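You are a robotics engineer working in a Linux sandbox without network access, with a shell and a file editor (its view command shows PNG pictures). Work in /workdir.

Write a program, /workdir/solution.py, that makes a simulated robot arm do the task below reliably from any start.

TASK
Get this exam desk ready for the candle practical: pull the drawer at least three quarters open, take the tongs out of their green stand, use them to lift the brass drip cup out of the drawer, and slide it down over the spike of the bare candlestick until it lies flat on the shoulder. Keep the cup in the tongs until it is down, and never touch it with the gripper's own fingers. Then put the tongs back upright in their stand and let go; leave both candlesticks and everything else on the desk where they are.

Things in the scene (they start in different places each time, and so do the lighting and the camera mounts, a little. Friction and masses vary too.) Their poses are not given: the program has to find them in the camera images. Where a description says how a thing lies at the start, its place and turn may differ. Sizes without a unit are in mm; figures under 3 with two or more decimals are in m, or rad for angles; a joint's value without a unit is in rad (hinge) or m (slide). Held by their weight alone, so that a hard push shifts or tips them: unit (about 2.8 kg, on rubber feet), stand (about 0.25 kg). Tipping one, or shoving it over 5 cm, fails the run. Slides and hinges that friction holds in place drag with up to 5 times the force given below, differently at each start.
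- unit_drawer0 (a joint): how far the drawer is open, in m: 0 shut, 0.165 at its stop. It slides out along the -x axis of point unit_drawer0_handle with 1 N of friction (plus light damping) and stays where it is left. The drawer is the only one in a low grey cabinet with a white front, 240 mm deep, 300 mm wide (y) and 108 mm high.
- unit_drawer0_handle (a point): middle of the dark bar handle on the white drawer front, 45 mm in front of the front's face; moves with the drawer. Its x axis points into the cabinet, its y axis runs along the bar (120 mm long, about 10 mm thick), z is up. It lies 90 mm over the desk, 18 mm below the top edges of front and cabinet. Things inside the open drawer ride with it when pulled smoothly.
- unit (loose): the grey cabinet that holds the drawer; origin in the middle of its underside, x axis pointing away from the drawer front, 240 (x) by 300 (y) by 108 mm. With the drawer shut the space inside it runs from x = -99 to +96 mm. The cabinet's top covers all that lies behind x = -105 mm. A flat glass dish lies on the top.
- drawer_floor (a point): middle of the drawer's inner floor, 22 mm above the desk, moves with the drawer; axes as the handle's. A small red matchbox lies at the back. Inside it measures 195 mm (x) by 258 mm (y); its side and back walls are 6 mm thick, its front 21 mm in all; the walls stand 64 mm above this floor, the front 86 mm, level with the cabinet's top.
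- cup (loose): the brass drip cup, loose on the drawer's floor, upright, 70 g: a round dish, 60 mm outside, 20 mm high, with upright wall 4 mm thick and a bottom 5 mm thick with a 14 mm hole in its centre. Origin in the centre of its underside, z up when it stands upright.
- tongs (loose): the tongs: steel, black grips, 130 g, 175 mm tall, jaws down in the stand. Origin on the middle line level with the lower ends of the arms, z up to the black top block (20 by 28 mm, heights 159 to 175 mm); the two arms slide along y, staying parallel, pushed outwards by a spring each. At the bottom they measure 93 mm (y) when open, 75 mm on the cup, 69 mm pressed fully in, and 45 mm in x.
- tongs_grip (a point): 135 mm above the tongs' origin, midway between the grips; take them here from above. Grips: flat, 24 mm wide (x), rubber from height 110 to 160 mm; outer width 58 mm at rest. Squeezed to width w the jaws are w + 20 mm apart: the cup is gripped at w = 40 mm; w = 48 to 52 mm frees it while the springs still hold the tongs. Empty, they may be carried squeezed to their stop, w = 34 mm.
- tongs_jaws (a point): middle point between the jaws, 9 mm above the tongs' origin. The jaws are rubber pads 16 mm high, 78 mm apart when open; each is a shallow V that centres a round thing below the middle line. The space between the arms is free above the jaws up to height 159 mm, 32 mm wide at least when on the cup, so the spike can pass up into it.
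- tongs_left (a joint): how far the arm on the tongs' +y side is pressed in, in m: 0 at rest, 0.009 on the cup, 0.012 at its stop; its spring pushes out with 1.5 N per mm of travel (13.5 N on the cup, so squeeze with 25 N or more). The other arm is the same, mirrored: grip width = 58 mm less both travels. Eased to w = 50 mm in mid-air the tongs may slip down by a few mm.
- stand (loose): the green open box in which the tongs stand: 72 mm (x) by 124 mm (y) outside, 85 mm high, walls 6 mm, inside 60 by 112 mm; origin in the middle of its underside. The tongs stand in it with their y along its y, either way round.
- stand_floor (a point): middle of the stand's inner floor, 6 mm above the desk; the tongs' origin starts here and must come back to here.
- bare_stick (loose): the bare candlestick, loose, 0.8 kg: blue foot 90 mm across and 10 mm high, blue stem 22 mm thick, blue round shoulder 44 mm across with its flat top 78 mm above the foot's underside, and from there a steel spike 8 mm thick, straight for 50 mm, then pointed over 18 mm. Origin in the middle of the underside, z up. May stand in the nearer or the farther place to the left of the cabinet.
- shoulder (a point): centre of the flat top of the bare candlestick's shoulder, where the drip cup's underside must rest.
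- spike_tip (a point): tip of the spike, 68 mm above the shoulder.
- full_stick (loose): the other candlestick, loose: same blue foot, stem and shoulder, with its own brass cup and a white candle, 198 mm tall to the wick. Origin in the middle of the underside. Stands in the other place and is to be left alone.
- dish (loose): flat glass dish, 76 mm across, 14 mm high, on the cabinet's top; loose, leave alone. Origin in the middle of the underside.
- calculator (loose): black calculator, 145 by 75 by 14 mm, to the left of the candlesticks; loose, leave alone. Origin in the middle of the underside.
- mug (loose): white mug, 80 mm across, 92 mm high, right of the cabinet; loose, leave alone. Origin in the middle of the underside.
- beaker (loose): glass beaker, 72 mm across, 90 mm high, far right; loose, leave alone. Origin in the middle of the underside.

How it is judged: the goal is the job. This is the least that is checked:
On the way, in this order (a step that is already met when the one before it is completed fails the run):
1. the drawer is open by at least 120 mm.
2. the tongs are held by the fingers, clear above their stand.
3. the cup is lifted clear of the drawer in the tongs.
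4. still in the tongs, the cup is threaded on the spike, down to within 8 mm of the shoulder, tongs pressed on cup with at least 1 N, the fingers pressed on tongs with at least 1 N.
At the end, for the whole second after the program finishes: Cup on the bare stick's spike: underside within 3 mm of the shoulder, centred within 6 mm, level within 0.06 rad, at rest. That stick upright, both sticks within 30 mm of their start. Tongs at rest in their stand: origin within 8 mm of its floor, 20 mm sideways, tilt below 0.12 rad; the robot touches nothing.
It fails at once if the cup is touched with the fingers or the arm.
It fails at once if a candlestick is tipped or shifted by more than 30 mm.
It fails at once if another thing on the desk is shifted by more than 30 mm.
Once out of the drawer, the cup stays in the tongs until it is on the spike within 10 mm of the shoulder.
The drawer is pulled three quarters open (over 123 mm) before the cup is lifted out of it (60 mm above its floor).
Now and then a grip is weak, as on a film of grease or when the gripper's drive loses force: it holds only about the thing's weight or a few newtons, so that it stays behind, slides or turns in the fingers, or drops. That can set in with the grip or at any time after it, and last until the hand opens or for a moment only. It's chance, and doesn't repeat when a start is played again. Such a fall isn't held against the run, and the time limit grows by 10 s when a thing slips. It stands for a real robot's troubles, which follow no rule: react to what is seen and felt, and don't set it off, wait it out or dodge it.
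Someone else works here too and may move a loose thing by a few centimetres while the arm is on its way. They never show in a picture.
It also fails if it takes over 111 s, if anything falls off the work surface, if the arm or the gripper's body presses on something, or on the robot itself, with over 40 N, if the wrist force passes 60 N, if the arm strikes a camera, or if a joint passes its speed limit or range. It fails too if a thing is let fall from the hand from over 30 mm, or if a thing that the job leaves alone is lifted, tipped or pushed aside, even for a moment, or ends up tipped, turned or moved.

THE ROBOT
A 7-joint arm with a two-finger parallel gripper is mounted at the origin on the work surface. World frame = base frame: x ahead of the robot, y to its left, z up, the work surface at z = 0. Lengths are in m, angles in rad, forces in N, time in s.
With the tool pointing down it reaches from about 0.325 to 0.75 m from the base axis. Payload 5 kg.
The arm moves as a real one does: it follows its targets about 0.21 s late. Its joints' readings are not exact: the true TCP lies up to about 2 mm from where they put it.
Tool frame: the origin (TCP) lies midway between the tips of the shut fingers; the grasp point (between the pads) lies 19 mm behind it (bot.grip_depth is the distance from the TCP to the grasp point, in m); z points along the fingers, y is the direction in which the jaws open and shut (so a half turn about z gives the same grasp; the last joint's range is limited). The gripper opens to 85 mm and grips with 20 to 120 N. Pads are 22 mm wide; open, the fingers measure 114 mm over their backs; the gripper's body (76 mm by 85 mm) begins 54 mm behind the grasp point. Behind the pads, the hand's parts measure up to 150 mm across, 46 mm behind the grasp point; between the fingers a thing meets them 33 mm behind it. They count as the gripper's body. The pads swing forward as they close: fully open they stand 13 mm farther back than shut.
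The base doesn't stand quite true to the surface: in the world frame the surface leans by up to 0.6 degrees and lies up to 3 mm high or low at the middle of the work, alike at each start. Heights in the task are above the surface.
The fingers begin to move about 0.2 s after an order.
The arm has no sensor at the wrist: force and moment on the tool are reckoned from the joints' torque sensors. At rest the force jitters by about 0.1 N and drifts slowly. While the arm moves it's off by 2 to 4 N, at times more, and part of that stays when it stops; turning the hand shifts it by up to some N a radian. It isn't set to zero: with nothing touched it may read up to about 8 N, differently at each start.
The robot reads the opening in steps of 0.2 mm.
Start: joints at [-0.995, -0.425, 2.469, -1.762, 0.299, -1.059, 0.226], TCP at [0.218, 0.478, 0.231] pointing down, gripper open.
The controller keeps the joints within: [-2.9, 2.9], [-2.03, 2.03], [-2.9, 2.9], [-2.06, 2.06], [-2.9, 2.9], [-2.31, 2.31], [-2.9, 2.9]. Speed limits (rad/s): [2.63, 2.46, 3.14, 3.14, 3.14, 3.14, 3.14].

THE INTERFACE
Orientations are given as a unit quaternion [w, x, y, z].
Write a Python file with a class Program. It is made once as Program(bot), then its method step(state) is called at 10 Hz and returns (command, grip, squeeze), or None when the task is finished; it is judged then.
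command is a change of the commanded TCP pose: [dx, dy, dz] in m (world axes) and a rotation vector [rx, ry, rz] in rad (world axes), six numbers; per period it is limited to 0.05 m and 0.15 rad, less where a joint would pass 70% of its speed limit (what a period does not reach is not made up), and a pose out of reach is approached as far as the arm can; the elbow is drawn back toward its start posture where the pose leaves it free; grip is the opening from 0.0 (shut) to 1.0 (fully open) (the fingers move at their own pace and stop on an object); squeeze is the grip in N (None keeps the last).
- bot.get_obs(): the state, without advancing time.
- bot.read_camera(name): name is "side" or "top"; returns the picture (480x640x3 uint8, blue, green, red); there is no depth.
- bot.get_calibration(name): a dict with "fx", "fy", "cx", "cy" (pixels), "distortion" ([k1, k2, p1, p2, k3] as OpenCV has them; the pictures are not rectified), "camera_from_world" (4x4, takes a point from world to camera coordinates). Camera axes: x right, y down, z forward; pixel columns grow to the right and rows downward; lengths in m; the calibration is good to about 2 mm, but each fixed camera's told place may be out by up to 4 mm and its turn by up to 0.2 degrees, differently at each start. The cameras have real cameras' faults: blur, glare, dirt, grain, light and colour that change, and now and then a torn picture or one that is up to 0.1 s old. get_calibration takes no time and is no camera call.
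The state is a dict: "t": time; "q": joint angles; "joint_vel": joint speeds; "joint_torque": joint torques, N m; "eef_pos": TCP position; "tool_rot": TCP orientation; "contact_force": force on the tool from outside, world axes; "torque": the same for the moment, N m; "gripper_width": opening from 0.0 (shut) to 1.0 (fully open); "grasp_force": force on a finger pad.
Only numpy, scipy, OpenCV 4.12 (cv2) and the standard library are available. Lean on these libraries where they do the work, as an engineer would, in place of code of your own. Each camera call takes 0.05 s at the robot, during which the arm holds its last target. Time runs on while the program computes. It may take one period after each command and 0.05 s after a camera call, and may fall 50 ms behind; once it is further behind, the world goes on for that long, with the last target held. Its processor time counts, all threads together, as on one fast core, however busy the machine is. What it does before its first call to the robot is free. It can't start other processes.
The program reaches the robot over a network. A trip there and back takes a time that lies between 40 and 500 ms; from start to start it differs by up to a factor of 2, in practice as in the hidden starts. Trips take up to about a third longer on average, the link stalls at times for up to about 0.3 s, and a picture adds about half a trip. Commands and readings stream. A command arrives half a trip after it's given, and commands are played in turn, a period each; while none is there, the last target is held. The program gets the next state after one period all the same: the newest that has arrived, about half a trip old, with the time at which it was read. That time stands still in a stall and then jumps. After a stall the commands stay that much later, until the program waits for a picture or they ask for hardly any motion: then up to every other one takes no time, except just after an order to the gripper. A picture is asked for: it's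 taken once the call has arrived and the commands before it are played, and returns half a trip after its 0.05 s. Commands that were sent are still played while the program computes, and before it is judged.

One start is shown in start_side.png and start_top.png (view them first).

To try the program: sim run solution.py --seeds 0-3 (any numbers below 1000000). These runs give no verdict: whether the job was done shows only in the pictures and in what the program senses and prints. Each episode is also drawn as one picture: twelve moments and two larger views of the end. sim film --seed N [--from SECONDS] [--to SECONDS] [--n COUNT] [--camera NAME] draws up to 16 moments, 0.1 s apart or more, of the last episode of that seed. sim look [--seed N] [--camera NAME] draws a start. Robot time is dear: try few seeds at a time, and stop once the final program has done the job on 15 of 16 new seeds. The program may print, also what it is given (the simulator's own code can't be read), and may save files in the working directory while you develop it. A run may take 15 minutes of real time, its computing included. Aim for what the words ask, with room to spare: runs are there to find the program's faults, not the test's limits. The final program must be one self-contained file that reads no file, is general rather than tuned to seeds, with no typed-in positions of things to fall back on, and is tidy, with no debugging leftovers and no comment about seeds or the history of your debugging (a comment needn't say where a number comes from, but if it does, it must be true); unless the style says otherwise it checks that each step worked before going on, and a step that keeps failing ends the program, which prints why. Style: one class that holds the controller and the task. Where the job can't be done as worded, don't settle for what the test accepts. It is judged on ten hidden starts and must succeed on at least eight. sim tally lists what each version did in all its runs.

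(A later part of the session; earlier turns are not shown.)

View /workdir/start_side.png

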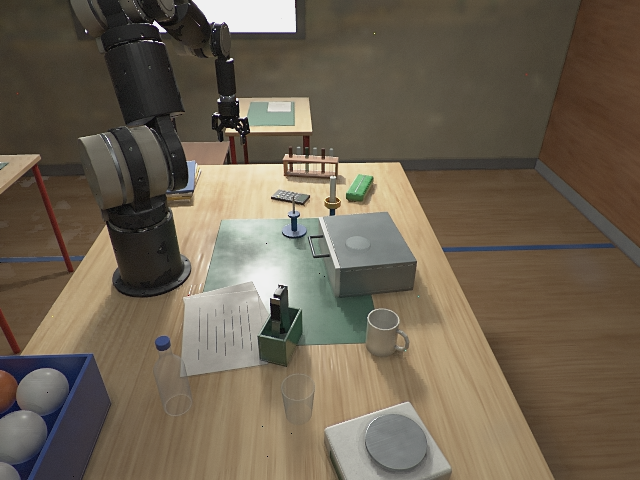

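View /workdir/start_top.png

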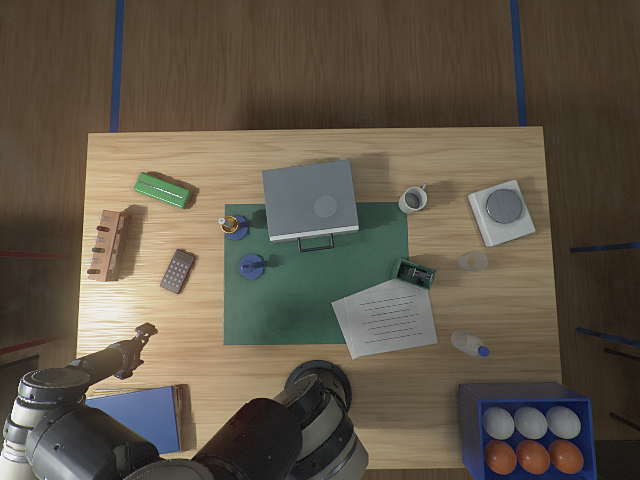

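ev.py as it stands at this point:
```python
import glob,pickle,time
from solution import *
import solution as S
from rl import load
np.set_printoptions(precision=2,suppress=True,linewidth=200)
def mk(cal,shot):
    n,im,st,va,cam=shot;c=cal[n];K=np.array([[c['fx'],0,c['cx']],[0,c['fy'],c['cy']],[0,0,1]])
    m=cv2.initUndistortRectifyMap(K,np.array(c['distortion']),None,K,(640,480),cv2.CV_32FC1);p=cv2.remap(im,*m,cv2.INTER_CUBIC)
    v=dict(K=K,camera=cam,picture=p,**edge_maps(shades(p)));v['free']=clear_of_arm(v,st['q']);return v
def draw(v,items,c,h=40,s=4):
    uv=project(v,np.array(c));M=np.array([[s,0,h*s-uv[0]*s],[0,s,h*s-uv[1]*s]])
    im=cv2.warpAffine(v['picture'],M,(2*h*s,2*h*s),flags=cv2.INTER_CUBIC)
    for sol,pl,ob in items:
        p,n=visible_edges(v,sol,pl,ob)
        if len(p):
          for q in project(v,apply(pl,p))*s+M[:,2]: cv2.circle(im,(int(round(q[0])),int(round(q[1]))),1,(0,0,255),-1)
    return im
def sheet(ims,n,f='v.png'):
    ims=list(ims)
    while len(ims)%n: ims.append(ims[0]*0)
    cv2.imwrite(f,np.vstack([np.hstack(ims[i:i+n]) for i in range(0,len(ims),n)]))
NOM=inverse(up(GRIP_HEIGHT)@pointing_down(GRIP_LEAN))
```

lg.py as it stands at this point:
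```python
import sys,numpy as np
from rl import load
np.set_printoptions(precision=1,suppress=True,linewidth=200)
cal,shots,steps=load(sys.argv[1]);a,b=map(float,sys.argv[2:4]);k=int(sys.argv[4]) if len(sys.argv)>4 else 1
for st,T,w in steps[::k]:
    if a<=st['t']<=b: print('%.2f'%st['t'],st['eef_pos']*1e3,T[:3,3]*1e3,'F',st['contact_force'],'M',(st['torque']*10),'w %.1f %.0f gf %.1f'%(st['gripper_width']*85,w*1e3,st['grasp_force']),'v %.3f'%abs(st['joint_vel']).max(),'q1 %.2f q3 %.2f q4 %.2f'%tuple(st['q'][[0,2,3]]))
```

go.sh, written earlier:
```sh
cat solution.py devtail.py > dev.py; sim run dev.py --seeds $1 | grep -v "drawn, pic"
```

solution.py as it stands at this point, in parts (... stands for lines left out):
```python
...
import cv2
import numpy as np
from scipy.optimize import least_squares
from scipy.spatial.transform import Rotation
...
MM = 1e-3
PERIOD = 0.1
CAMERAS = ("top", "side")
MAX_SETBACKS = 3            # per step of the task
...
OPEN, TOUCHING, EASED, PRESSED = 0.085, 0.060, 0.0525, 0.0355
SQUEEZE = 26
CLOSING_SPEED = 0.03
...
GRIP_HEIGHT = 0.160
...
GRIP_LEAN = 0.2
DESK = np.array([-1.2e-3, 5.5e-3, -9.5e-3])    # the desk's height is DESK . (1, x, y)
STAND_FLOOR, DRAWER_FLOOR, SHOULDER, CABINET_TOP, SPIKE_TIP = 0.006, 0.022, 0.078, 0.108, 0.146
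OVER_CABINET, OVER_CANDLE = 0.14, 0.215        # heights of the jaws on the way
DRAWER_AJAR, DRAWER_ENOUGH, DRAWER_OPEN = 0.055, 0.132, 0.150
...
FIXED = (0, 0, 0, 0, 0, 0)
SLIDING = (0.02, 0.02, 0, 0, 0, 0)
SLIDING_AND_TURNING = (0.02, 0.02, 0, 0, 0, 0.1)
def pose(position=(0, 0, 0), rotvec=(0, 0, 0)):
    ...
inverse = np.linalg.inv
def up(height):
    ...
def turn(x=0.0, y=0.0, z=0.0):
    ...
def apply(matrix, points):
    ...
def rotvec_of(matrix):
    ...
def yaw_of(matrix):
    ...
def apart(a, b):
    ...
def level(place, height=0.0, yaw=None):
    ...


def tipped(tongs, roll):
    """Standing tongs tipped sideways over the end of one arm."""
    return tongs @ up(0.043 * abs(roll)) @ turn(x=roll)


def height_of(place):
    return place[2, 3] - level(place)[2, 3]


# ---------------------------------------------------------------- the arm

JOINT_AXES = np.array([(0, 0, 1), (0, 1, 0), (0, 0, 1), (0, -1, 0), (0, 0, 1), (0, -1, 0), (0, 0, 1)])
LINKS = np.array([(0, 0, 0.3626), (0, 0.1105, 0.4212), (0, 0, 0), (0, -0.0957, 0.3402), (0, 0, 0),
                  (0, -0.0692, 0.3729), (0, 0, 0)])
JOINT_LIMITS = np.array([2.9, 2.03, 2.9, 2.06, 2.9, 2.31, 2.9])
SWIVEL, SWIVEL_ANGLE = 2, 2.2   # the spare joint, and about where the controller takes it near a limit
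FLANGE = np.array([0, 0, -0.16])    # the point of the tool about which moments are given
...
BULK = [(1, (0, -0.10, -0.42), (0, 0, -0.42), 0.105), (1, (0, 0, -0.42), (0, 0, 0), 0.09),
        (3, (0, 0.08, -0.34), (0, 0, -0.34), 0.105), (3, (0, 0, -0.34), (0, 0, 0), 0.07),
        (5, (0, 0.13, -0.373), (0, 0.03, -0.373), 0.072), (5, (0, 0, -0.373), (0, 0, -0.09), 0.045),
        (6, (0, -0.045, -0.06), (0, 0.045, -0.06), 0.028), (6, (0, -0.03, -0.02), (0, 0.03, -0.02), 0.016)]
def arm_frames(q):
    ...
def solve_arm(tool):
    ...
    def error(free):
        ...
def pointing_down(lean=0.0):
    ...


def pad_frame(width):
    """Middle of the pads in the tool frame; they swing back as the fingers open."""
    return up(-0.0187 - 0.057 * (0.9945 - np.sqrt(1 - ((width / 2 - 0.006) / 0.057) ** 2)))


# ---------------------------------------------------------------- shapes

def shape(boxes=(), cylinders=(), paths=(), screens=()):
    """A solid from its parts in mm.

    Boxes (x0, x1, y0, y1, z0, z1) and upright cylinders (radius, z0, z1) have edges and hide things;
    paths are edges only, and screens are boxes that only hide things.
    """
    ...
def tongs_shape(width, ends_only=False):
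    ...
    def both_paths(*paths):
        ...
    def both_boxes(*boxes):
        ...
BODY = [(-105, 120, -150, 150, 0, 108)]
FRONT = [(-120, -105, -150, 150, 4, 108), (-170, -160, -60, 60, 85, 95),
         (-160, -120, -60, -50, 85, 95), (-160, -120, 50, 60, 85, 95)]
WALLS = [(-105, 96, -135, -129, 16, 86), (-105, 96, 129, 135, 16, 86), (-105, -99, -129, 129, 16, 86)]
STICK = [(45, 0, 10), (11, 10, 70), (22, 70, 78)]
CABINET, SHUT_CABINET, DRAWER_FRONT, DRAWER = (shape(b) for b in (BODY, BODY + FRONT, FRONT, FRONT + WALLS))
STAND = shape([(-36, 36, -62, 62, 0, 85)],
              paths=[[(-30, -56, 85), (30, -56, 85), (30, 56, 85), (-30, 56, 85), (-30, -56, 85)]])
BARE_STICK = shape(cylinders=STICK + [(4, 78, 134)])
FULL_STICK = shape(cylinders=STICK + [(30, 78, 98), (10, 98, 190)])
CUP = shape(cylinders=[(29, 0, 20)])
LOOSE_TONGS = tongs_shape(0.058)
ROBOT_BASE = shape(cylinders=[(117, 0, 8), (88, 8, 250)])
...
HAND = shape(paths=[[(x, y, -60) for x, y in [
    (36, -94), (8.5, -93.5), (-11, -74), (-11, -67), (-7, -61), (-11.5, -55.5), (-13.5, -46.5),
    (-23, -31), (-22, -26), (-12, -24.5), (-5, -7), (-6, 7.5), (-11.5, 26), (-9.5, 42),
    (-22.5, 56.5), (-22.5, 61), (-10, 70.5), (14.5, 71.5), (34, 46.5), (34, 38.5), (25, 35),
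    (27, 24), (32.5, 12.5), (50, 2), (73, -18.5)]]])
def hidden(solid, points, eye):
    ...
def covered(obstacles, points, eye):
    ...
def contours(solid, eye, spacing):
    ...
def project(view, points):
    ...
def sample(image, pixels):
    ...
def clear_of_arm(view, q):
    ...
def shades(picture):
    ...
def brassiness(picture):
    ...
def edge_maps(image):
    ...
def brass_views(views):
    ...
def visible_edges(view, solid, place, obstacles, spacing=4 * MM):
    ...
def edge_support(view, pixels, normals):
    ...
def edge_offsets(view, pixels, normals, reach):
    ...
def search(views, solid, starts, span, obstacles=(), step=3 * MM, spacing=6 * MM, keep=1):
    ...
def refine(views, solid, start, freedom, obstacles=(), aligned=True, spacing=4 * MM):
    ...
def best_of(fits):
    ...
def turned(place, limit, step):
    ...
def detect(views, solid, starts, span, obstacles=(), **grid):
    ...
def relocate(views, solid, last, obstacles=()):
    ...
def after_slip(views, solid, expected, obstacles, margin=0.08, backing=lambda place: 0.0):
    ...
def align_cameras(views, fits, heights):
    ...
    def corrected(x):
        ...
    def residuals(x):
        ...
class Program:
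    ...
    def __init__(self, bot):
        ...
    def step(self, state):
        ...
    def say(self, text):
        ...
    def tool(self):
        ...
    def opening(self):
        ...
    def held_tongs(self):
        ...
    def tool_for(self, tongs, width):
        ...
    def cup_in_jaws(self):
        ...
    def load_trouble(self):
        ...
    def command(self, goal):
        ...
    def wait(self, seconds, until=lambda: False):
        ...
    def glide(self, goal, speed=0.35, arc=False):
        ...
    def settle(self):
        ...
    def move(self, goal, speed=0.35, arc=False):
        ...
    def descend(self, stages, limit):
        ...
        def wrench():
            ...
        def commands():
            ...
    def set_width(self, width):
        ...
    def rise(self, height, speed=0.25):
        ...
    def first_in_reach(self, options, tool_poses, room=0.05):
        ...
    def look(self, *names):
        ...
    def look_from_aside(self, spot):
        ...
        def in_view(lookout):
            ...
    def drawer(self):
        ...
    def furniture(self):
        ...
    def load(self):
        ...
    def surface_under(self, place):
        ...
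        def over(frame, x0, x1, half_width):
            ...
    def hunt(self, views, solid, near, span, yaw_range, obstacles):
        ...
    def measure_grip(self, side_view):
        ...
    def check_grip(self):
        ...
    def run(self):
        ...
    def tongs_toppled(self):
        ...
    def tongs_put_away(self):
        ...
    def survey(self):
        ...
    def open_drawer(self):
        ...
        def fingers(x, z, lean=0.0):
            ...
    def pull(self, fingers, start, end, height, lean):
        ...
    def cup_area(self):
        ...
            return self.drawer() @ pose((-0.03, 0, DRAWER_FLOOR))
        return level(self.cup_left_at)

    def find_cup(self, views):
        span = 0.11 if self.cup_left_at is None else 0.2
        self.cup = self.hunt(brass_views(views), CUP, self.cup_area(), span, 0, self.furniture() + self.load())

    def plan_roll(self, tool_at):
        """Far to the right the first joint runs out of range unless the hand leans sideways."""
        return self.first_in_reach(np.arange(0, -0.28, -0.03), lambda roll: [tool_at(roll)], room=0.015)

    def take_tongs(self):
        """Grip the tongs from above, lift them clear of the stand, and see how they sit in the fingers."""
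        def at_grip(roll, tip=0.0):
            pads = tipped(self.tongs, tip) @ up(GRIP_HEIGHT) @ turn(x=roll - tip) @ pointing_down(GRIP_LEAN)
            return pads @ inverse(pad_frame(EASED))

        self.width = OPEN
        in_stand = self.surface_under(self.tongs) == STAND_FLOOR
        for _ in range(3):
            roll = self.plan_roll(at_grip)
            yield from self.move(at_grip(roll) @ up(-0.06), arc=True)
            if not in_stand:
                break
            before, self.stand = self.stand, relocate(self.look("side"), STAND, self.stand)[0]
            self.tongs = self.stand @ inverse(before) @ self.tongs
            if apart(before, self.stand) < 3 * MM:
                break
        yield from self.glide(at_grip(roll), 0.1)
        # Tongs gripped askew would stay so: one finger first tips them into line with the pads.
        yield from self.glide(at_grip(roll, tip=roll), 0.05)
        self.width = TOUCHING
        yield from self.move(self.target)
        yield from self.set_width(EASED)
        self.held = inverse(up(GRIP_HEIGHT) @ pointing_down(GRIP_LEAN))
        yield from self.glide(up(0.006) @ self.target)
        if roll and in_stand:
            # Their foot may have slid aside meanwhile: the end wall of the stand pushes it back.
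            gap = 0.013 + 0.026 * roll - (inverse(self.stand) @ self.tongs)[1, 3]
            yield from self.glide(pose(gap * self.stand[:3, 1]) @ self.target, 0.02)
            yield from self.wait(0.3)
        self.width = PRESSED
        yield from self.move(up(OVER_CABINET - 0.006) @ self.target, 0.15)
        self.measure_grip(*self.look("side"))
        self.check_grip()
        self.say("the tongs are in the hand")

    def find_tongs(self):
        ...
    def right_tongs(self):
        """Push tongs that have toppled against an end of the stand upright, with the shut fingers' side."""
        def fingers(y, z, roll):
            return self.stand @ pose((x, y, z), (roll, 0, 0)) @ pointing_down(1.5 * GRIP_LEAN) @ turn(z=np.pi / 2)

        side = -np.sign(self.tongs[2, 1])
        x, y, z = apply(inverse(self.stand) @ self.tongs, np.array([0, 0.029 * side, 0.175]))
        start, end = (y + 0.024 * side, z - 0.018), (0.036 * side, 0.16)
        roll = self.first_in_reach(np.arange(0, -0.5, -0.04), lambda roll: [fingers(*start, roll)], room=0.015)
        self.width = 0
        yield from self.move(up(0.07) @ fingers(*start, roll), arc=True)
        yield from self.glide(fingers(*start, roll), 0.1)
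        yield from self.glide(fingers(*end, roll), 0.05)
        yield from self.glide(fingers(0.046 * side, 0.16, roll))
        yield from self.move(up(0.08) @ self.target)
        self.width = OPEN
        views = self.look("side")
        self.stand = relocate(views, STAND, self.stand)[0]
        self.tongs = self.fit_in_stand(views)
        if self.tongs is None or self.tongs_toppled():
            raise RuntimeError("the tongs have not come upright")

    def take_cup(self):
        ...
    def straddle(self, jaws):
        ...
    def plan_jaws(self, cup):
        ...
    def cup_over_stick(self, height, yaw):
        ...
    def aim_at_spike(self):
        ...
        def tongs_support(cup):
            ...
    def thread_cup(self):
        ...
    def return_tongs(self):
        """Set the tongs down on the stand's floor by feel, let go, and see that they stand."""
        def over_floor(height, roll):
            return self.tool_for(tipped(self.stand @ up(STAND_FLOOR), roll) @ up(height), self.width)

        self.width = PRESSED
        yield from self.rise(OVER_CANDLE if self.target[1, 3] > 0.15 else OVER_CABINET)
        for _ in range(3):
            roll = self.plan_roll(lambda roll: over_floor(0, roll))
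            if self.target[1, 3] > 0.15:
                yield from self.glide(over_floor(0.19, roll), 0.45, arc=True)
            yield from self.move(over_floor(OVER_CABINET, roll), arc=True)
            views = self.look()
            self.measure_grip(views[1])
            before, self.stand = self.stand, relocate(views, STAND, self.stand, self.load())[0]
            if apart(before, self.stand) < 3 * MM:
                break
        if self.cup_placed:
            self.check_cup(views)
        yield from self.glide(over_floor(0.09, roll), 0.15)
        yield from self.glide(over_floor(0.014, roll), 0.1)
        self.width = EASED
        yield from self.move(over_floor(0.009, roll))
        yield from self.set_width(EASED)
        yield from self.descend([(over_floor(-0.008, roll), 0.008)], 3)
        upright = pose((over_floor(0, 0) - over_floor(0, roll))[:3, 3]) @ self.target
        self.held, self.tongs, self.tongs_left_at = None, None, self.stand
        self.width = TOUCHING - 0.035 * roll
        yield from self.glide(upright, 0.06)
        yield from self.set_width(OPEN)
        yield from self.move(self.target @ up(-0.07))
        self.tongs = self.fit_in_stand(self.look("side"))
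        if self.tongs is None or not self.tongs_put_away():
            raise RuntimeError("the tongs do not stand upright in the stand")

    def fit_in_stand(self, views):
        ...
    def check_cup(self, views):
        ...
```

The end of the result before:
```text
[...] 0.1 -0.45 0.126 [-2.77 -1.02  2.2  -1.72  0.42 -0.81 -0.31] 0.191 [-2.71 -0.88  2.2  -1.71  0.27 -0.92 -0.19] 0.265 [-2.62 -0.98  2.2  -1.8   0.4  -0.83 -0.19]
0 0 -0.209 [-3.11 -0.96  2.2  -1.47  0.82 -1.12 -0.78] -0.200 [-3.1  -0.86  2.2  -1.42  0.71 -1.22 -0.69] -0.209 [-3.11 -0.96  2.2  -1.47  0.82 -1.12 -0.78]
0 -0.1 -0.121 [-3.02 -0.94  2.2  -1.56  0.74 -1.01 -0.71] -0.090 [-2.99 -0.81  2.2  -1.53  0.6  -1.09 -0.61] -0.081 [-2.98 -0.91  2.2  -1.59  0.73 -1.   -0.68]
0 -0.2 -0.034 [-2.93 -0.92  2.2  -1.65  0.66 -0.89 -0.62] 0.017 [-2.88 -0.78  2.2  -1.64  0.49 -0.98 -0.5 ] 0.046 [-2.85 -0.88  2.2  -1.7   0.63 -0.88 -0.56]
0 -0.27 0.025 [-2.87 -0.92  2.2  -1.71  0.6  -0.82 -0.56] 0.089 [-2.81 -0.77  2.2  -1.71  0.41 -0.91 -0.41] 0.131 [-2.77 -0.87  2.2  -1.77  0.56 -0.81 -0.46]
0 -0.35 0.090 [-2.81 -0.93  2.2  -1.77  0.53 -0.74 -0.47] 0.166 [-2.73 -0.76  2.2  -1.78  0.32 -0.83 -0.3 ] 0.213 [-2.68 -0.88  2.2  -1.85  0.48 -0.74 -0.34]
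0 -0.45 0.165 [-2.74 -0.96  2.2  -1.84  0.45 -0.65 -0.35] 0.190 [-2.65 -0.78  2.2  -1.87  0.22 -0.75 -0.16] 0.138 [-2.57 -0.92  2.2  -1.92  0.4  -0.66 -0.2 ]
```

```bash
cd /workdir && cat > t18.py <<'E'
from ev import *
def need(f):
    for r in np.arange(0,-.7,-.02):
        if solve_arm(f(r))[1]>.015: return r
    return -9
H=lambda lean:pointing_down(lean)@inverse(pad_frame(EASED))
for x,y,yaw in ((.4,-.46,-.28),(.36,-.46,.34),(.42,-.41,-.28),(.46,-.48,-.35),(.48,-.48,0),(.34,-.48,-.4),(.48,-.48,.4)):
    T=level(pose((x,y,0)),STAND_FLOOR,yaw);o=[]
    for sw in (2.2,2.0):
      S.SWIVEL_ANGLE=sw
      o+=['| sw',sw,np.array([need(lambda r:up(h)@T@pose((0,-.019*r,GRIP_HEIGHT))@turn(x=r)@H(.2)) for h in (0,.02)]),np.array([need(lambda r:up(h)@pose((0,d*-r,0))@tipped(T,r)@up(GRIP_HEIGHT)@H(.2)) for h,d in ((0,0),(.09,0),(.14,0),(.14,.06))])]
    print(x,y,yaw,*o)
T=level(pose((.4,-.46,0)),STAND_FLOOR,-.28)
for sw in (2.5,2.4,2.3,2.2,2.1,2,1.9,1.8,1.7,1.6,1.5):
    S.SWIVEL_ANGLE=sw;print(sw,solve_arm(T@up(GRIP_HEIGHT)@turn(x=-.25)@H(.2))[0])
E
python3 t18.py
```

```text
0.4 -0.46 -0.28 | sw 2.2 [-0.34 -0.32] [-0.24 -0.24 -0.24 -0.22] | sw 2.0 [-0.32 -0.32] [-0.22 -0.22 -0.24 -0.2 ]
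0.36 -0.46 0.34 | sw 2.2 [-0.18 -0.16] [-0.12 -0.1  -0.1  -0.08] | sw 2.0 [-0.16 -0.16] [-0.12 -0.1  -0.08 -0.08]
0.42 -0.41 -0.28 | sw 2.2 [-0.2  -0.18] [-0.14 -0.14 -0.14 -0.12] | sw 2.0 [-0.18 -0.18] [-0.12 -0.12 -0.14 -0.12]
0.46 -0.48 -0.35 | sw 2.2 [-0.5 -0.5] [-0.36 -0.38 -0.4  -0.34] | sw 2.0 [-0.48 -0.48] [-0.36 -0.38 -0.4  -0.34]
0.48 -0.48 0 | sw 2.2 [-0.36 -0.36] [-0.26 -0.26 -0.28 -0.26] | sw 2.0 [-0.34 -0.34] [-0.26 -0.26 -0.28 -0.24]
0.34 -0.48 -0.4 | sw 2.2 [-0.42 -0.4 ] [-0.3  -0.28 -0.28 -0.24] | sw 2.0 [-0.4  -0.38] [-0.28 -0.26 -0.26 -0.24]
0.48 -0.48 0.4 | sw 2.2 [-0.28 -0.28] [-0.2  -0.2  -0.2  -0.18] | sw 2.0 [-0.26 -0.26] [-0.18 -0.18 -0.2  -0.18]
2.5 [-3.03 -0.87  2.5  -1.5   0.23 -1.07 -0.2 ]
2.4 [-3.   -0.93  2.4  -1.49  0.34 -1.08 -0.29]
2.3 [-2.97 -0.99  2.3  -1.48  0.44 -1.1  -0.38]
2.2 [-2.95 -1.05  2.2  -1.46  0.55 -1.12 -0.47]
2.1 [-2.94 -1.13  2.1  -1.44  0.67 -1.16 -0.56]
2 [-2.94 -1.2   2.   -1.42  0.78 -1.21 -0.64]
1.9 [-2.94 -1.28  1.9  -1.41  0.89 -1.27 -0.71]
1.8 [-2.95 -1.36  1.8  -1.39  0.99 -1.33 -0.78]
1.7 [-2.97 -1.43  1.7  -1.37  1.09 -1.4  -0.83]
1.6 [-3.   -1.5   1.6  -1.35  1.19 -1.48 -0.88]
1.5 [-3.02 -1.57  1.5  -1.33  1.28 -1.55 -0.91]
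```

```bash
cd /workdir && cp solution.py v5.py && python3 - <<'E'
s=open('solution.py').read()
def r(a,b):
    global s
    assert s.count(a)==1,a
    s=s.replace(a,b)
r('''def height_of(place):
''','''def end_gap(roll):
    """The room between eased tongs, tipped toward +y in the middle of their stand, and its end wall."""
    at_foot, at_rim = 0.013 + 0.026 * roll, 0.023 + 0.074 * roll
    return min(at_foot, at_rim)


def tipped_in_stand(tongs, roll):
    return tipped(tongs @ pose((0, min(0, end_gap(roll) - 0.002), 0)), roll)


def height_of(place):
''')
r('''# ---------------------------------------------------------------- shapes
''','''def tool_on_grips(grips):
    """The tool pose that has the eased pads at the given middle of the tongs' grips."""
    return grips @ pointing_down(GRIP_LEAN) @ inverse(pad_frame(EASED))


# ---------------------------------------------------------------- shapes
''')
a=s[s.index("    def plan_roll(self, tool_at):"):s.index("        self.width = TOUCHING\n        yield from self.move(self.target)")]
r(a,'''    def plan_roll(self, tool_poses):
        """Far to the right the first joint runs out of range unless the hand leans sideways."""
        return self.first_in_reach(np.arange(0, -0.52, -0.03), tool_poses, room=0.015)

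    def way_down_to(self, tongs):
        """Three tool poses that bring the open fingers down round standing tongs."""
        def way(roll):
            around = tool_on_grips(tongs @ pose((0, -0.019 * roll, GRIP_HEIGHT), (roll, 0, 0)))
            return around @ up(-0.06), up(0.02) @ around, around

        return way(self.plan_roll(way))

    def take_tongs(self):
        """Grip the tongs from above, lift them clear of the stand, and see how they sit in the fingers."""
        def at_grip(roll):
            return tool_on_grips(tipped_in_stand(self.tongs, roll) @ up(GRIP_HEIGHT))

        self.width = OPEN
        in_stand = self.surface_under(self.tongs) == STAND_FLOOR
        for _ in range(3):
            yield from self.move(self.way_down_to(self.tongs)[0], arc=True)
            if not in_stand:
                break
            before, self.stand = self.stand, relocate(self.look("side"), STAND, self.stand)[0]
            self.tongs = self.stand @ inverse(before) @ self.tongs
            if apart(before, self.stand) < 3 * MM:
                break
        roll = self.plan_roll(lambda roll: [at_grip(roll), up(OVER_CABINET) @ at_grip(roll)])
        for tool in self.way_down_to(self.tongs)[1:]:
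            yield from self.glide(tool, 0.1)
        # Tongs gripped askew would stay so: one finger first tips them into line with the pads.
        yield from self.glide(at_grip(roll), 0.05)
''')
r('''            gap = 0.013 + 0.026 * roll - (inverse(self.stand) @ self.tongs)[1, 3]
''','''            gap = end_gap(roll) - (inverse(self.stand) @ tipped_in_stand(self.tongs, roll))[1, 3]
''')
r('''        roll = self.first_in_reach(np.arange(0, -0.5, -0.04), lambda roll: [fingers(*start, roll)], room=0.015)
''','''        roll = self.plan_roll(lambda roll: [fingers(*start, roll), up(0.07) @ fingers(*start, roll)])
''')
r('''            return self.tool_for(tipped(self.stand @ up(STAND_FLOOR), roll) @ up(height), self.width)
''','''            return self.tool_for(up(height) @ tipped_in_stand(self.stand @ up(STAND_FLOOR), roll), self.width)
''')
r('''            roll = self.plan_roll(lambda roll: over_floor(0, roll))
            if self.target[1, 3] > 0.15:
                yield from self.glide(over_floor(0.19, roll), 0.45, arc=True)
''','''            roll = self.plan_roll(lambda roll: [over_floor(0, roll), over_floor(OVER_CABINET, roll)])
            if self.target[1, 3] > 0.15:
                yield from self.glide(over_floor(OVER_CABINET, roll) @ up(-0.05), 0.45, arc=True)
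''')
a=s[s.index("        upright = pose((over_floor(0, 0)"):s.index("        self.tongs = self.fit_in_stand(self.look(\"side\"))")]
r(a,'''        self.held, self.tongs, self.tongs_left_at = None, None, self.stand
        hover, above, around = self.way_down_to(self.stand @ up(STAND_FLOOR))
        yield from self.set_width(OPEN)
        yield from self.glide(around, 0.06)
        yield from self.glide(above)
        yield from self.move(hover)
''')
open('solution.py','w').write(s)
E
sh go.sh 207
```

```text
seed 207: stopped at 111.01 s: out of time (111.01 s, 3.85 s of it while the program computed)
  peaks (forces smoothed over 0.04 s; joint_speed as a share of its limit): {'wrist_N': 40.86, 'joint_speed': 0.38}
  printed:
    runs/36947.pkl
          .  8.2 reloc SHUT_CABINET [-0.11  0.38] [0.64 0.35]
          . 18.7 reloc CABINET [-0.45 -0.58] [0.55 0.34]
     18.7 s: the drawer is 149 mm open
          . 18.7 cup [-28.02  -2.72  22.  ]
          . 18.7 roll -0.36 [ 0.4  -0.46]
          . 21.6 reloc STAND [0. 0.] [0.27]
          . 21.6 roll -0.27 [ 0.4  -0.46]
          . 21.6 roll -0.36 [ 0.4  -0.46]
          . 28.8 grip [  0.16  -0.   158.2 ] pitch 0.037 None w 35.8 F 18.22
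     28.8 s: the tongs are in the hand
          . 31.5 grip [  1.35  -0.03 162.03] pitch -0.018 None w 52.6 F 5.25
          . 31.5 reloc CUP [0. 0.] [0.   0.21]
          . 35.6 descend (array([0.22, 0.61, 4.7 ]), 1.7) h 39.9
     35.6 s: a jaw came down on the cup's rim; shifting
          . 39.0 descend (array([0.05, 2.54, 8.24]), 1.9) h 41.5
     39.0 s: a jaw came down on the cup's rim; shifting
          . 42.2 descend (array([-0.23,  1.63,  5.26]), 2.0) h 41.5
     42.2 s: a jaw came down on the cup's rim; shifting
     42.5 s: take cup: the jaws do not get round the cup
          . 45.8 cup [-28.08 -26.91  22.  ]
          . 48.2 grip [  1.53   0.14 166.52] pitch -0.013 None w 52.6 F 3.92
          . 48.2 reloc CUP [0. 0.] [0.   0.15]
          . 52.7 descend None h 25.6
     54.3 s: the cup is in the tongs
          . 59.6 reloc BARE_STICK [0.01 0.77] [0.43 0.37]
          . 60.8 cup in tongs [ 2.61  0.79 -1.71] yaw 1.50 [0.45 0.24]
          . 67.4 descend (array([-0.25, -0.64,  5.62]), 0.7) h 78.5
     68.5 s: the cup is down on the shoulder
          . 69.4 roll -0.24 [ 0.4  -0.46]
          . 75.7 grip [  0.33   0.14 166.75] pitch -0.013 None w 35.8 F 15.96
          . 75.7 reloc STAND [0. 0.] [0.01 0.13]
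          . 81.0 descend None h 8.7
          . 81.0 roll -0.36 [ 0.4  -0.46]
          . 84.7 in stand [-513.3   335.99    1.2 ] [0.01 0.01 0.28]
     84.7 s: return tongs: the tongs do not stand upright in the stand
          . 92.1 reloc STAND [0. 0.] [0.05 0.02]
          . 92.1 in stand [-4.36 18.19  6.  ] [ 0.   -0.01 -0.  ]
          . 92.1 roll -0.30 [ 0.4  -0.46]
          . 96.8 reloc STAND [0. 0.] [0.04]
          . 96.8 roll -0.21 [ 0.4  -0.46]
          . 96.8 roll -0.30 [ 0.4  -0.46]
          .104.3 grip [  0.35  -0.1  155.59] pitch 0.051 None w 35.8 F 18.35
    104.3 s: the tongs are in the hand
          .104.3 roll -0.30 [ 0.4  -0.46]
          .106.5 grip [  1.21  -0.1  155.8 ] pitch 0.051 None w 35.8 F 18.34
          .106.5 reloc STAND [0. 0.] [-0.01  0.02]
1 run
```

```bash
cd /workdir && cat > t19.py <<'E'
from ev import *
cal,shots,_=load(36947);ims=[]
for sh in shots:
    if sh[0]=='side' and 'stand' in sh[3] and 15<sh[2]['t']<98 and not 40<sh[2]['t']<70:
        v=mk(cal,sh);st=sh[3]['stand'];im=draw(v,[(STAND,st,())],st[:3,3]+(0,0,.11),75,2);im=cv2.resize(im,(400,400));cv2.putText(im,'%.1f'%sh[2]['t'],(5,20),0,.7,(0,0,255),2);ims.append(im)
sheet(ims,4)
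E
python3 t19.py; python3 lg.py 36947 22 28.5 2
```

View /workdir/v.png

```text
22.20 [ 412.1 -445.7  206.1] [ 409.  -448.9  199.5] F [-0.5 -2.  -1.2] M [-0.9 -2.2  1.7] w 85.0 85 gf 0.0 v 0.001 q1 -2.87 q3 2.36 q4 -1.51
22.41 [ 412.5 -445.8  205.8] [ 401.8 -456.2  184.7] F [-0.7 -1.9 -1.2] M [-0.8 -1.8  1.8] w 85.0 85 gf 0.0 v 0.027 q1 -2.87 q3 2.36 q4 -1.51
22.61 [ 410.5 -448.4  200.6] [ 396.1 -462.   172.8] F [-0.2 -2.5 -0.5] M [-1.2 -2.1  1.9] w 85.0 85 gf 0.0 v 0.146 q1 -2.87 q3 2.35 q4 -1.52
22.81 [ 403.1 -455.   187. ] [ 395.3 -462.8  168.2] F [-0.6 -1.9 -0.4] M [-0.4 -1.6  1.6] w 85.0 85 gf 0.0 v 0.188 q1 -2.88 q3 2.34 q4 -1.54
23.00 [ 396.4 -461.   175. ] [ 395.3 -462.8  154. ] F [-1.1 -2.1 -0.5] M [-0.1 -0.8  1.7] w 85.0 85 gf 0.0 v 0.136 q1 -2.89 q3 2.32 q4 -1.55
23.21 [ 395.8 -462.5  168.4] [ 395.4 -462.2  151.2] F [-1.7 -2.2 -0.1] M [-0.6 -0.1  2.3] w 85.0 85 gf 0.0 v 0.102 q1 -2.89 q3 2.32 q4 -1.55
23.40 [ 396.1 -462.4  158.2] [ 396.8 -457.5  151.8] F [-1.5 -3.  -0.4] M [-1.6 -0.5  2.8] w 85.0 85 gf 0.0 v 0.139 q1 -2.89 q3 2.32 q4 -1.56
23.61 [ 394.5 -462.3  151.1] [ 399.1 -449.4  152.9] F [-0.8 -2.  -0.6] M [-0.5 -1.5  1.8] w 85.0 85 gf 0.0 v 0.027 q1 -2.89 q3 2.32 q4 -1.56
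23.81 [ 395.8 -458.8  152.2] [ 401.8 -440.   154.2] F [-1.3 -2.4 -0.7] M [-1.2 -0.9  2.2] w 85.0 85 gf 0.1 v 0.070 q1 -2.89 q3 2.32 q4 -1.56
24.01 [ 398.3 -451.2  153.2] [ 404.1 -431.9  155.3] F [-1.5 -2.7 -1.6] M [-1.9 -1.3  2.4] w 85.0 85 gf 0.1 v 0.078 q1 -2.89 q3 2.32 q4 -1.56
24.21 [ 401.2 -442.   154.2] [ 405.5 -427.2  155.9] F [-1.7 -3.9  0.3] M [-5.5  0.2  3. ] w 85.0 85 gf 0.9 v 0.081 q1 -2.89 q3 2.33 q4 -1.56
24.41 [ 403.8 -433.6  155.2] [ 405.7 -426.6  156. ] F [-1.6 -3.6  0.5] M [-4.3  0.2  2.8] w 85.0 60 gf 0.7 v 0.062 q1 -2.88 q3 2.34 q4 -1.55
24.60 [ 405.2 -428.6  156. ] [ 405.7 -426.6  156. ] F [-1.7 -3.4 -0.2] M [-4.8 -0.2  2.7] w 85.0 60 gf 0.7 v 0.028 q1 -2.88 q3 2.34 q4 -1.55
24.80 [ 405.5 -427.1  156. ] [ 405.7 -426.6  156. ] F [-1.3 -4.4  2.5] M [-7.8  1.1  2.8] w 79.4 60 gf 1.6 v 0.005 q1 -2.88 q3 2.34 q4 -1.55
25.00 [ 405.6 -426.6  155.9] [ 405.7 -426.6  156. ] F [-0.5 -2.2  7.4] M [-5.   1.8  2. ] w 60.1 54 gf 4.7 v 0.003 q1 -2.88 q3 2.34 q4 -1.55
25.21 [ 405.7 -426.6  156. ] [ 405.7 -426.6  156. ] F [-0.8 -2.6  4.4] M [-4.6  0.8  2.1] w 60.1 52 gf 4.0 v 0.001 q1 -2.88 q3 2.34 q4 -1.55
25.40 [ 405.9 -426.6  156.1] [ 405.7 -426.6  156. ] F [-0.3 -1.7 21.3] M [-8.5  7.4  1.7] w 54.3 52 gf 11.2 v 0.003 q1 -2.88 q3 2.34 q4 -1.55
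25.60 [ 406.  -426.6  156.3] [ 405.7 -426.6  160.5] F [-0.3 -1.7 21.4] M [-9.   7.6  1.7] w 52.8 52 gf 11.9 v 0.001 q1 -2.88 q3 2.34 q4 -1.55
25.81 [ 405.9 -426.4  156.4] [ 405.9 -425.8  162. ] F [-0.4 -2.8 17.5] M [-9.7  6.3  2. ] w 52.8 52 gf 11.4 v 0.012 q1 -2.88 q3 2.34 q4 -1.55
26.01 [ 405.8 -425.4  158.3] [ 406.5 -423.7  162. ] F [-0.2 -2.3 -2.7] M [-1.3 -3.   1.8] w 52.8 52 gf 8.9 v 0.037 q1 -2.88 q3 2.34 q4 -1.55
26.21 [ 406.3 -425.6  161.7] [ 406.5 -423.7  162. ] F [-0.8 -1.6 -3.4] M [-1.  -3.2  1.3] w 52.8 52 gf 9.0 v 0.020 q1 -2.88 q3 2.34 q4 -1.55
26.41 [ 407.2 -423.9  162. ] [ 406.5 -423.7  163.5] F [-1.1 -1.4 -3.3] M [-0.9 -2.7  1.6] w 52.8 49 gf 8.9 v 0.016 q1 -2.88 q3 2.34 q4 -1.55
26.60 [ 406.8 -423.6  162. ] [ 406.5 -423.7  174.8] F [-0.6 -1.7 -3.1] M [-0.9 -2.8  1.5] w 52.8 43 gf 8.9 v 0.002 q1 -2.87 q3 2.34 q4 -1.55
26.81 [ 405.4 -423.6  163.3] [ 406.5 -423.7  195.5] F [-0.6 -1.7 -2.7] M [-0.5 -2.6  1.3] w 49.8 37 gf 11.4 v 0.055 q1 -2.87 q3 2.33 q4 -1.55
27.01 [ 405.7 -423.8  173.3] [ 406.5 -423.7  222. ] F [-1.  -2.5 -2.6] M [-1.2 -2.2  2.2] w 44.0 36 gf 16.4 v 0.155 q1 -2.87 q3 2.32 q4 -1.54
27.21 [ 406.7 -423.6  192.8] [ 406.5 -423.7  249.7] F [-1.7 -3.  -2.3] M [-2.1 -1.   2.9] w 38.0 36 gf 19.4 v 0.246 q1 -2.86 q3 2.31 q4 -1.52
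27.41 [ 407.  -423.6  218.1] [ 406.5 -423.7  273.8] F [-1.7 -1.9 -2.7] M [-0.9 -1.6  2.2] w 35.8 36 gf 18.2 v 0.303 q1 -2.86 q3 2.28 q4 -1.49
27.61 [ 407.1 -423.6  245.2] [ 406.5 -423.7  290.2] F [-0.9 -3.2 -2.5] M [-2.4 -2.2  2.8] w 35.8 36 gf 18.2 v 0.309 q1 -2.85 q3 2.26 q4 -1.45
27.81 [ 407.1 -423.7  269.6] [ 406.5 -423.7  296. ] F [-1.6 -1.4 -3.2] M [-0.7 -2.   1.9] w 35.8 36 gf 18.2 v 0.259 q1 -2.85 q3 2.24 q4 -1.42
28.01 [ 406.8 -423.7  286.5] [ 406.5 -423.7  296. ] F [ 0.1 -2.6 -2.7] M [-1.7 -3.5  1.8] w 35.8 36 gf 18.2 v 0.157 q1 -2.85 q3 2.23 q4 -1.39
28.21 [ 406.7 -423.6  294.1] [ 406.5 -423.7  296. ] F [-1.  -3.2 -2.2] M [-2.1 -2.1  2.7] w 35.8 36 gf 18.2 v 0.043 q1 -2.85 q3 2.23 q4 -1.37
28.40 [ 406.6 -423.4  295.3] [ 406.5 -423.7  296. ] F [-1.1 -3.4 -2.5] M [-2.4 -2.2  3. ] w 35.8 36 gf 18.2 v 0.008 q1 -2.85 q3 2.22 q4 -1.37
```

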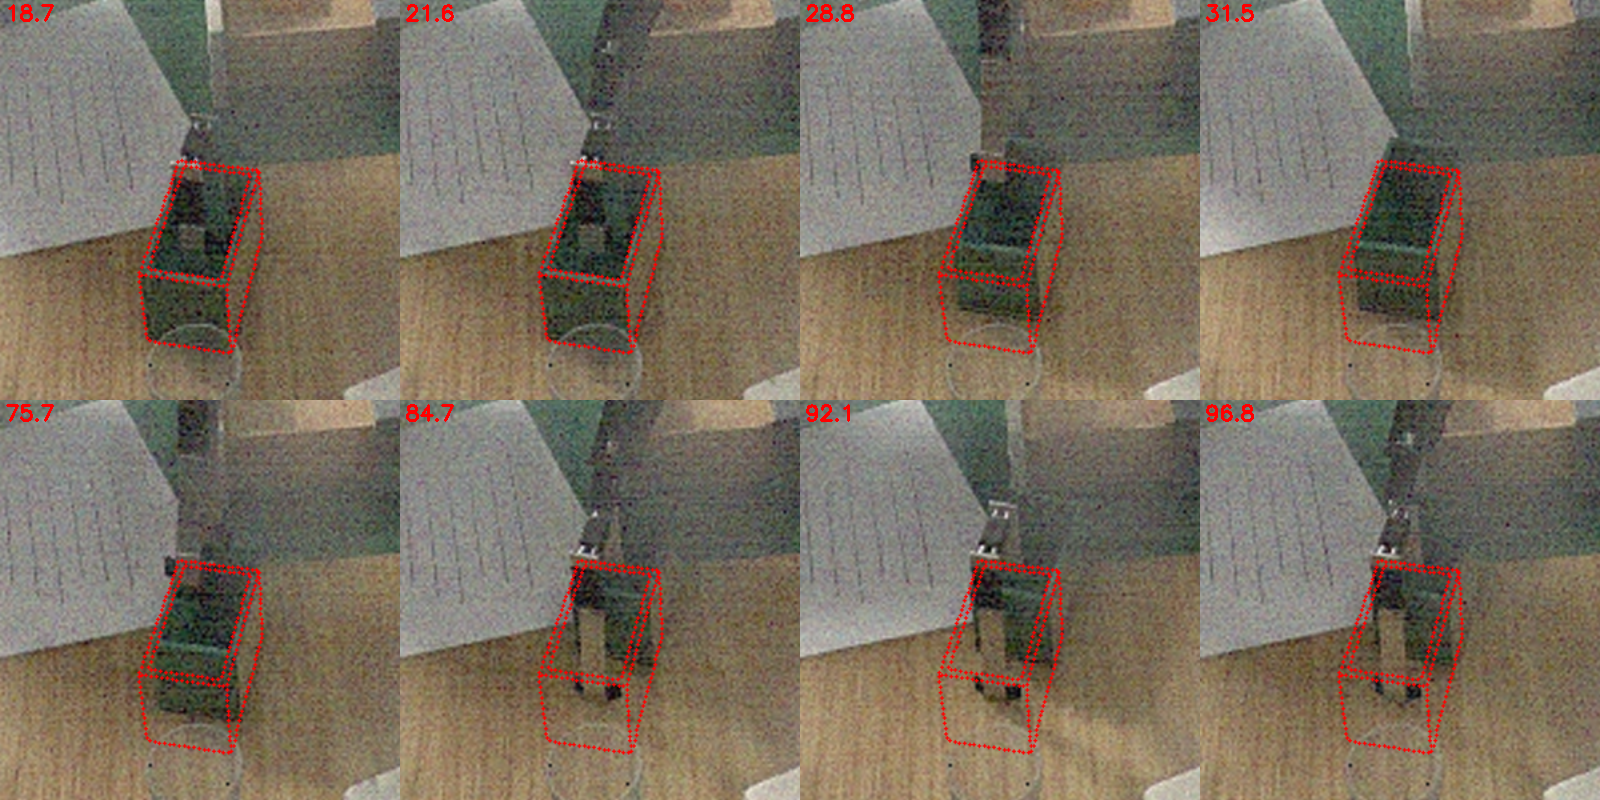

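```bash
cd /workdir && cp runs/36947.pkl noisy.pkl && cat > t20.py <<'E'
from ev import *
for f in sorted(glob.glob('runs/*')):
    cal,shots,_=load(f);o=[]
    for sh in shots[:2]:
        v=mk(cal,sh);l=cv2.cvtColor(v['picture'],cv2.COLOR_BGR2GRAY);o.append('%s %.1f (%d)'%(sh[0],v['noise'],np.median(l)))
    print(f,o)
cal,shots,_=load('./noisy.pkl');at=lambda t:min((s for s in shots if s[0]=='side'),key=lambda s:abs(s[2]['t']-t))
def sh2(p,a,b):
    luma, red, blue = cv2.split(cv2.cvtColor(p.astype(np.float32), cv2.COLOR_BGR2YCrCb))
    return cv2.merge([cv2.GaussianBlur(luma, (0, 0), a),1.5 * cv2.GaussianBlur(red, (0, 0), b),1.5 * cv2.GaussianBlur(blue, (0, 0), b)])
for name,fn in [('%.1f %.1f'%(a,b),lambda p,a=a,b=b:sh2(p,a,b)) for a,b in((.5,.9),(.8,1.4),(1,1.8),(1.3,2.2))]+[('bil',lambda p:shades(cv2.bilateralFilter(p,7,50,2)))]:
    o=[]
    for t in (21.6,31.5,75.7):
        s=at(t);v=mk(cal,s);v.update(edge_maps(fn(v['picture'])));st=s[3]['stand']
        c=search([v],STAND,turned(st,.24,.06),(.06,.06,0),spacing=12*MM,keep=2);F=[refine([v],STAND,x,SLIDING_AND_TURNING) for x in [st]+c]
        o.append(' '.join('%s %.2f'%(np.round((x[0]-st)[:2,3]*1e3),x[1][0]) for x in F))
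    s=at(21.6);v=mk(cal,s);v.update(edge_maps(fn(v['picture'])));st=s[3]['stand']
    print(name,'n%.1f'%v['noise'],' | '.join(o),'tongs',refine([v],LOOSE_TONGS,st@up(.006),(.003,.003,0,0,0,0),[(STAND,st)])[1])
E
python3 t20.py
```

```text
runs/10580.pkl ['top 6.5 (135)', 'side 2.0 (95)']
runs/12604.pkl ['top 2.3 (92)', 'side 4.2 (98)']
runs/14482.pkl ['top 4.3 (87)', 'side 2.0 (89)']
runs/15031.pkl ['top 2.3 (86)', 'side 2.1 (103)']
runs/16460.pkl ['top 2.3 (105)', 'side 2.4 (86)']
runs/16548.pkl ['top 2.6 (93)', 'side 2.3 (88)']
runs/19407.pkl ['top 2.3 (85)', 'side 4.0 (88)']
runs/21402.pkl ['top 2.3 (119)', 'side 2.6 (145)']
runs/22720.pkl ['top 2.2 (81)', 'side 2.2 (109)']
runs/28635.pkl ['top 2.2 (89)', 'side 2.2 (103)']
runs/33482.pkl ['top 2.7 (114)', 'side 2.2 (109)']
runs/36947.pkl ['top 3.5 (86)', 'side 6.0 (101)']
runs/40677.pkl ['top 4.9 (84)', 'side 2.2 (103)']
runs/41273.pkl ['top 4.3 (81)', 'side 2.1 (96)']
runs/417.pkl ['top 4.4 (104)', 'side 2.5 (116)']
runs/41783.pkl ['top 2.7 (119)', 'side 2.6 (137)']
runs/49652.pkl ['top 2.6 (94)', 'side 1.9 (88)']
runs/52934.pkl ['top 2.3 (79)', 'side 2.1 (95)']
runs/5456.pkl ['top 2.3 (153)', 'side 2.1 (118)']
runs/7813.pkl ['top 2.3 (110)', 'side 2.2 (124)']
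0.5 0.9 n6.3 [ 1. -0.] 0.27 [ 1. -0.] 0.27 [ -6. -32.] 0.12 | [1. 0.] 0.13 [10. 29.] 0.33 [ -7. -44.] 0.12 | [ 1. -1.] 0.12 [ 9. 29.] 0.24 [ 0. -6.] 0.12 tongs [0.2]
0.8 1.4 n4.2 [ 1. -0.] 0.32 [ 1. -0.] 0.32 [ -2. -19.] 0.19 | [1. 0.] 0.16 [10. 29.] 0.38 [2. 2.] 0.17 | [ 1. -1.] 0.14 [ 9. 28.] 0.28 [ -3. -21.] 0.16 tongs [0.21]
1.0 1.8 n3.4 [ 1. -0.] 0.34 [ 1. -0.] 0.34 [ -2. -19.] 0.22 | [ 1. -1.] 0.17 [ 9. 29.] 0.40 [1. 6.] 0.18 | [1. 0.] 0.15 [ 9. 28.] 0.30 [1. 6.] 0.18 tongs [0.22]
1.3 2.2 n2.8 [1. 0.] 0.35 [1. 0.] 0.35 [ -2. -19.] 0.25 | [ 0. -1.] 0.18 [ 8. 28.] 0.41 [1. 5.] 0.21 | [2. 1.] 0.17 [ 9. 28.] 0.30 [1. 5.] 0.21 tongs [0.21]
bil n3.3 [ 1. -0.] 0.33 [ 1. -0.] 0.33 [ -2. -20.] 0.20 | [ 1. -0.] 0.17 [10. 29.] 0.39 [3. 1.] 0.17 | [ 1. -1.] 0.15 [10. 29.] 0.29 [ 2. -1.] 0.16 tongs [0.22]
```

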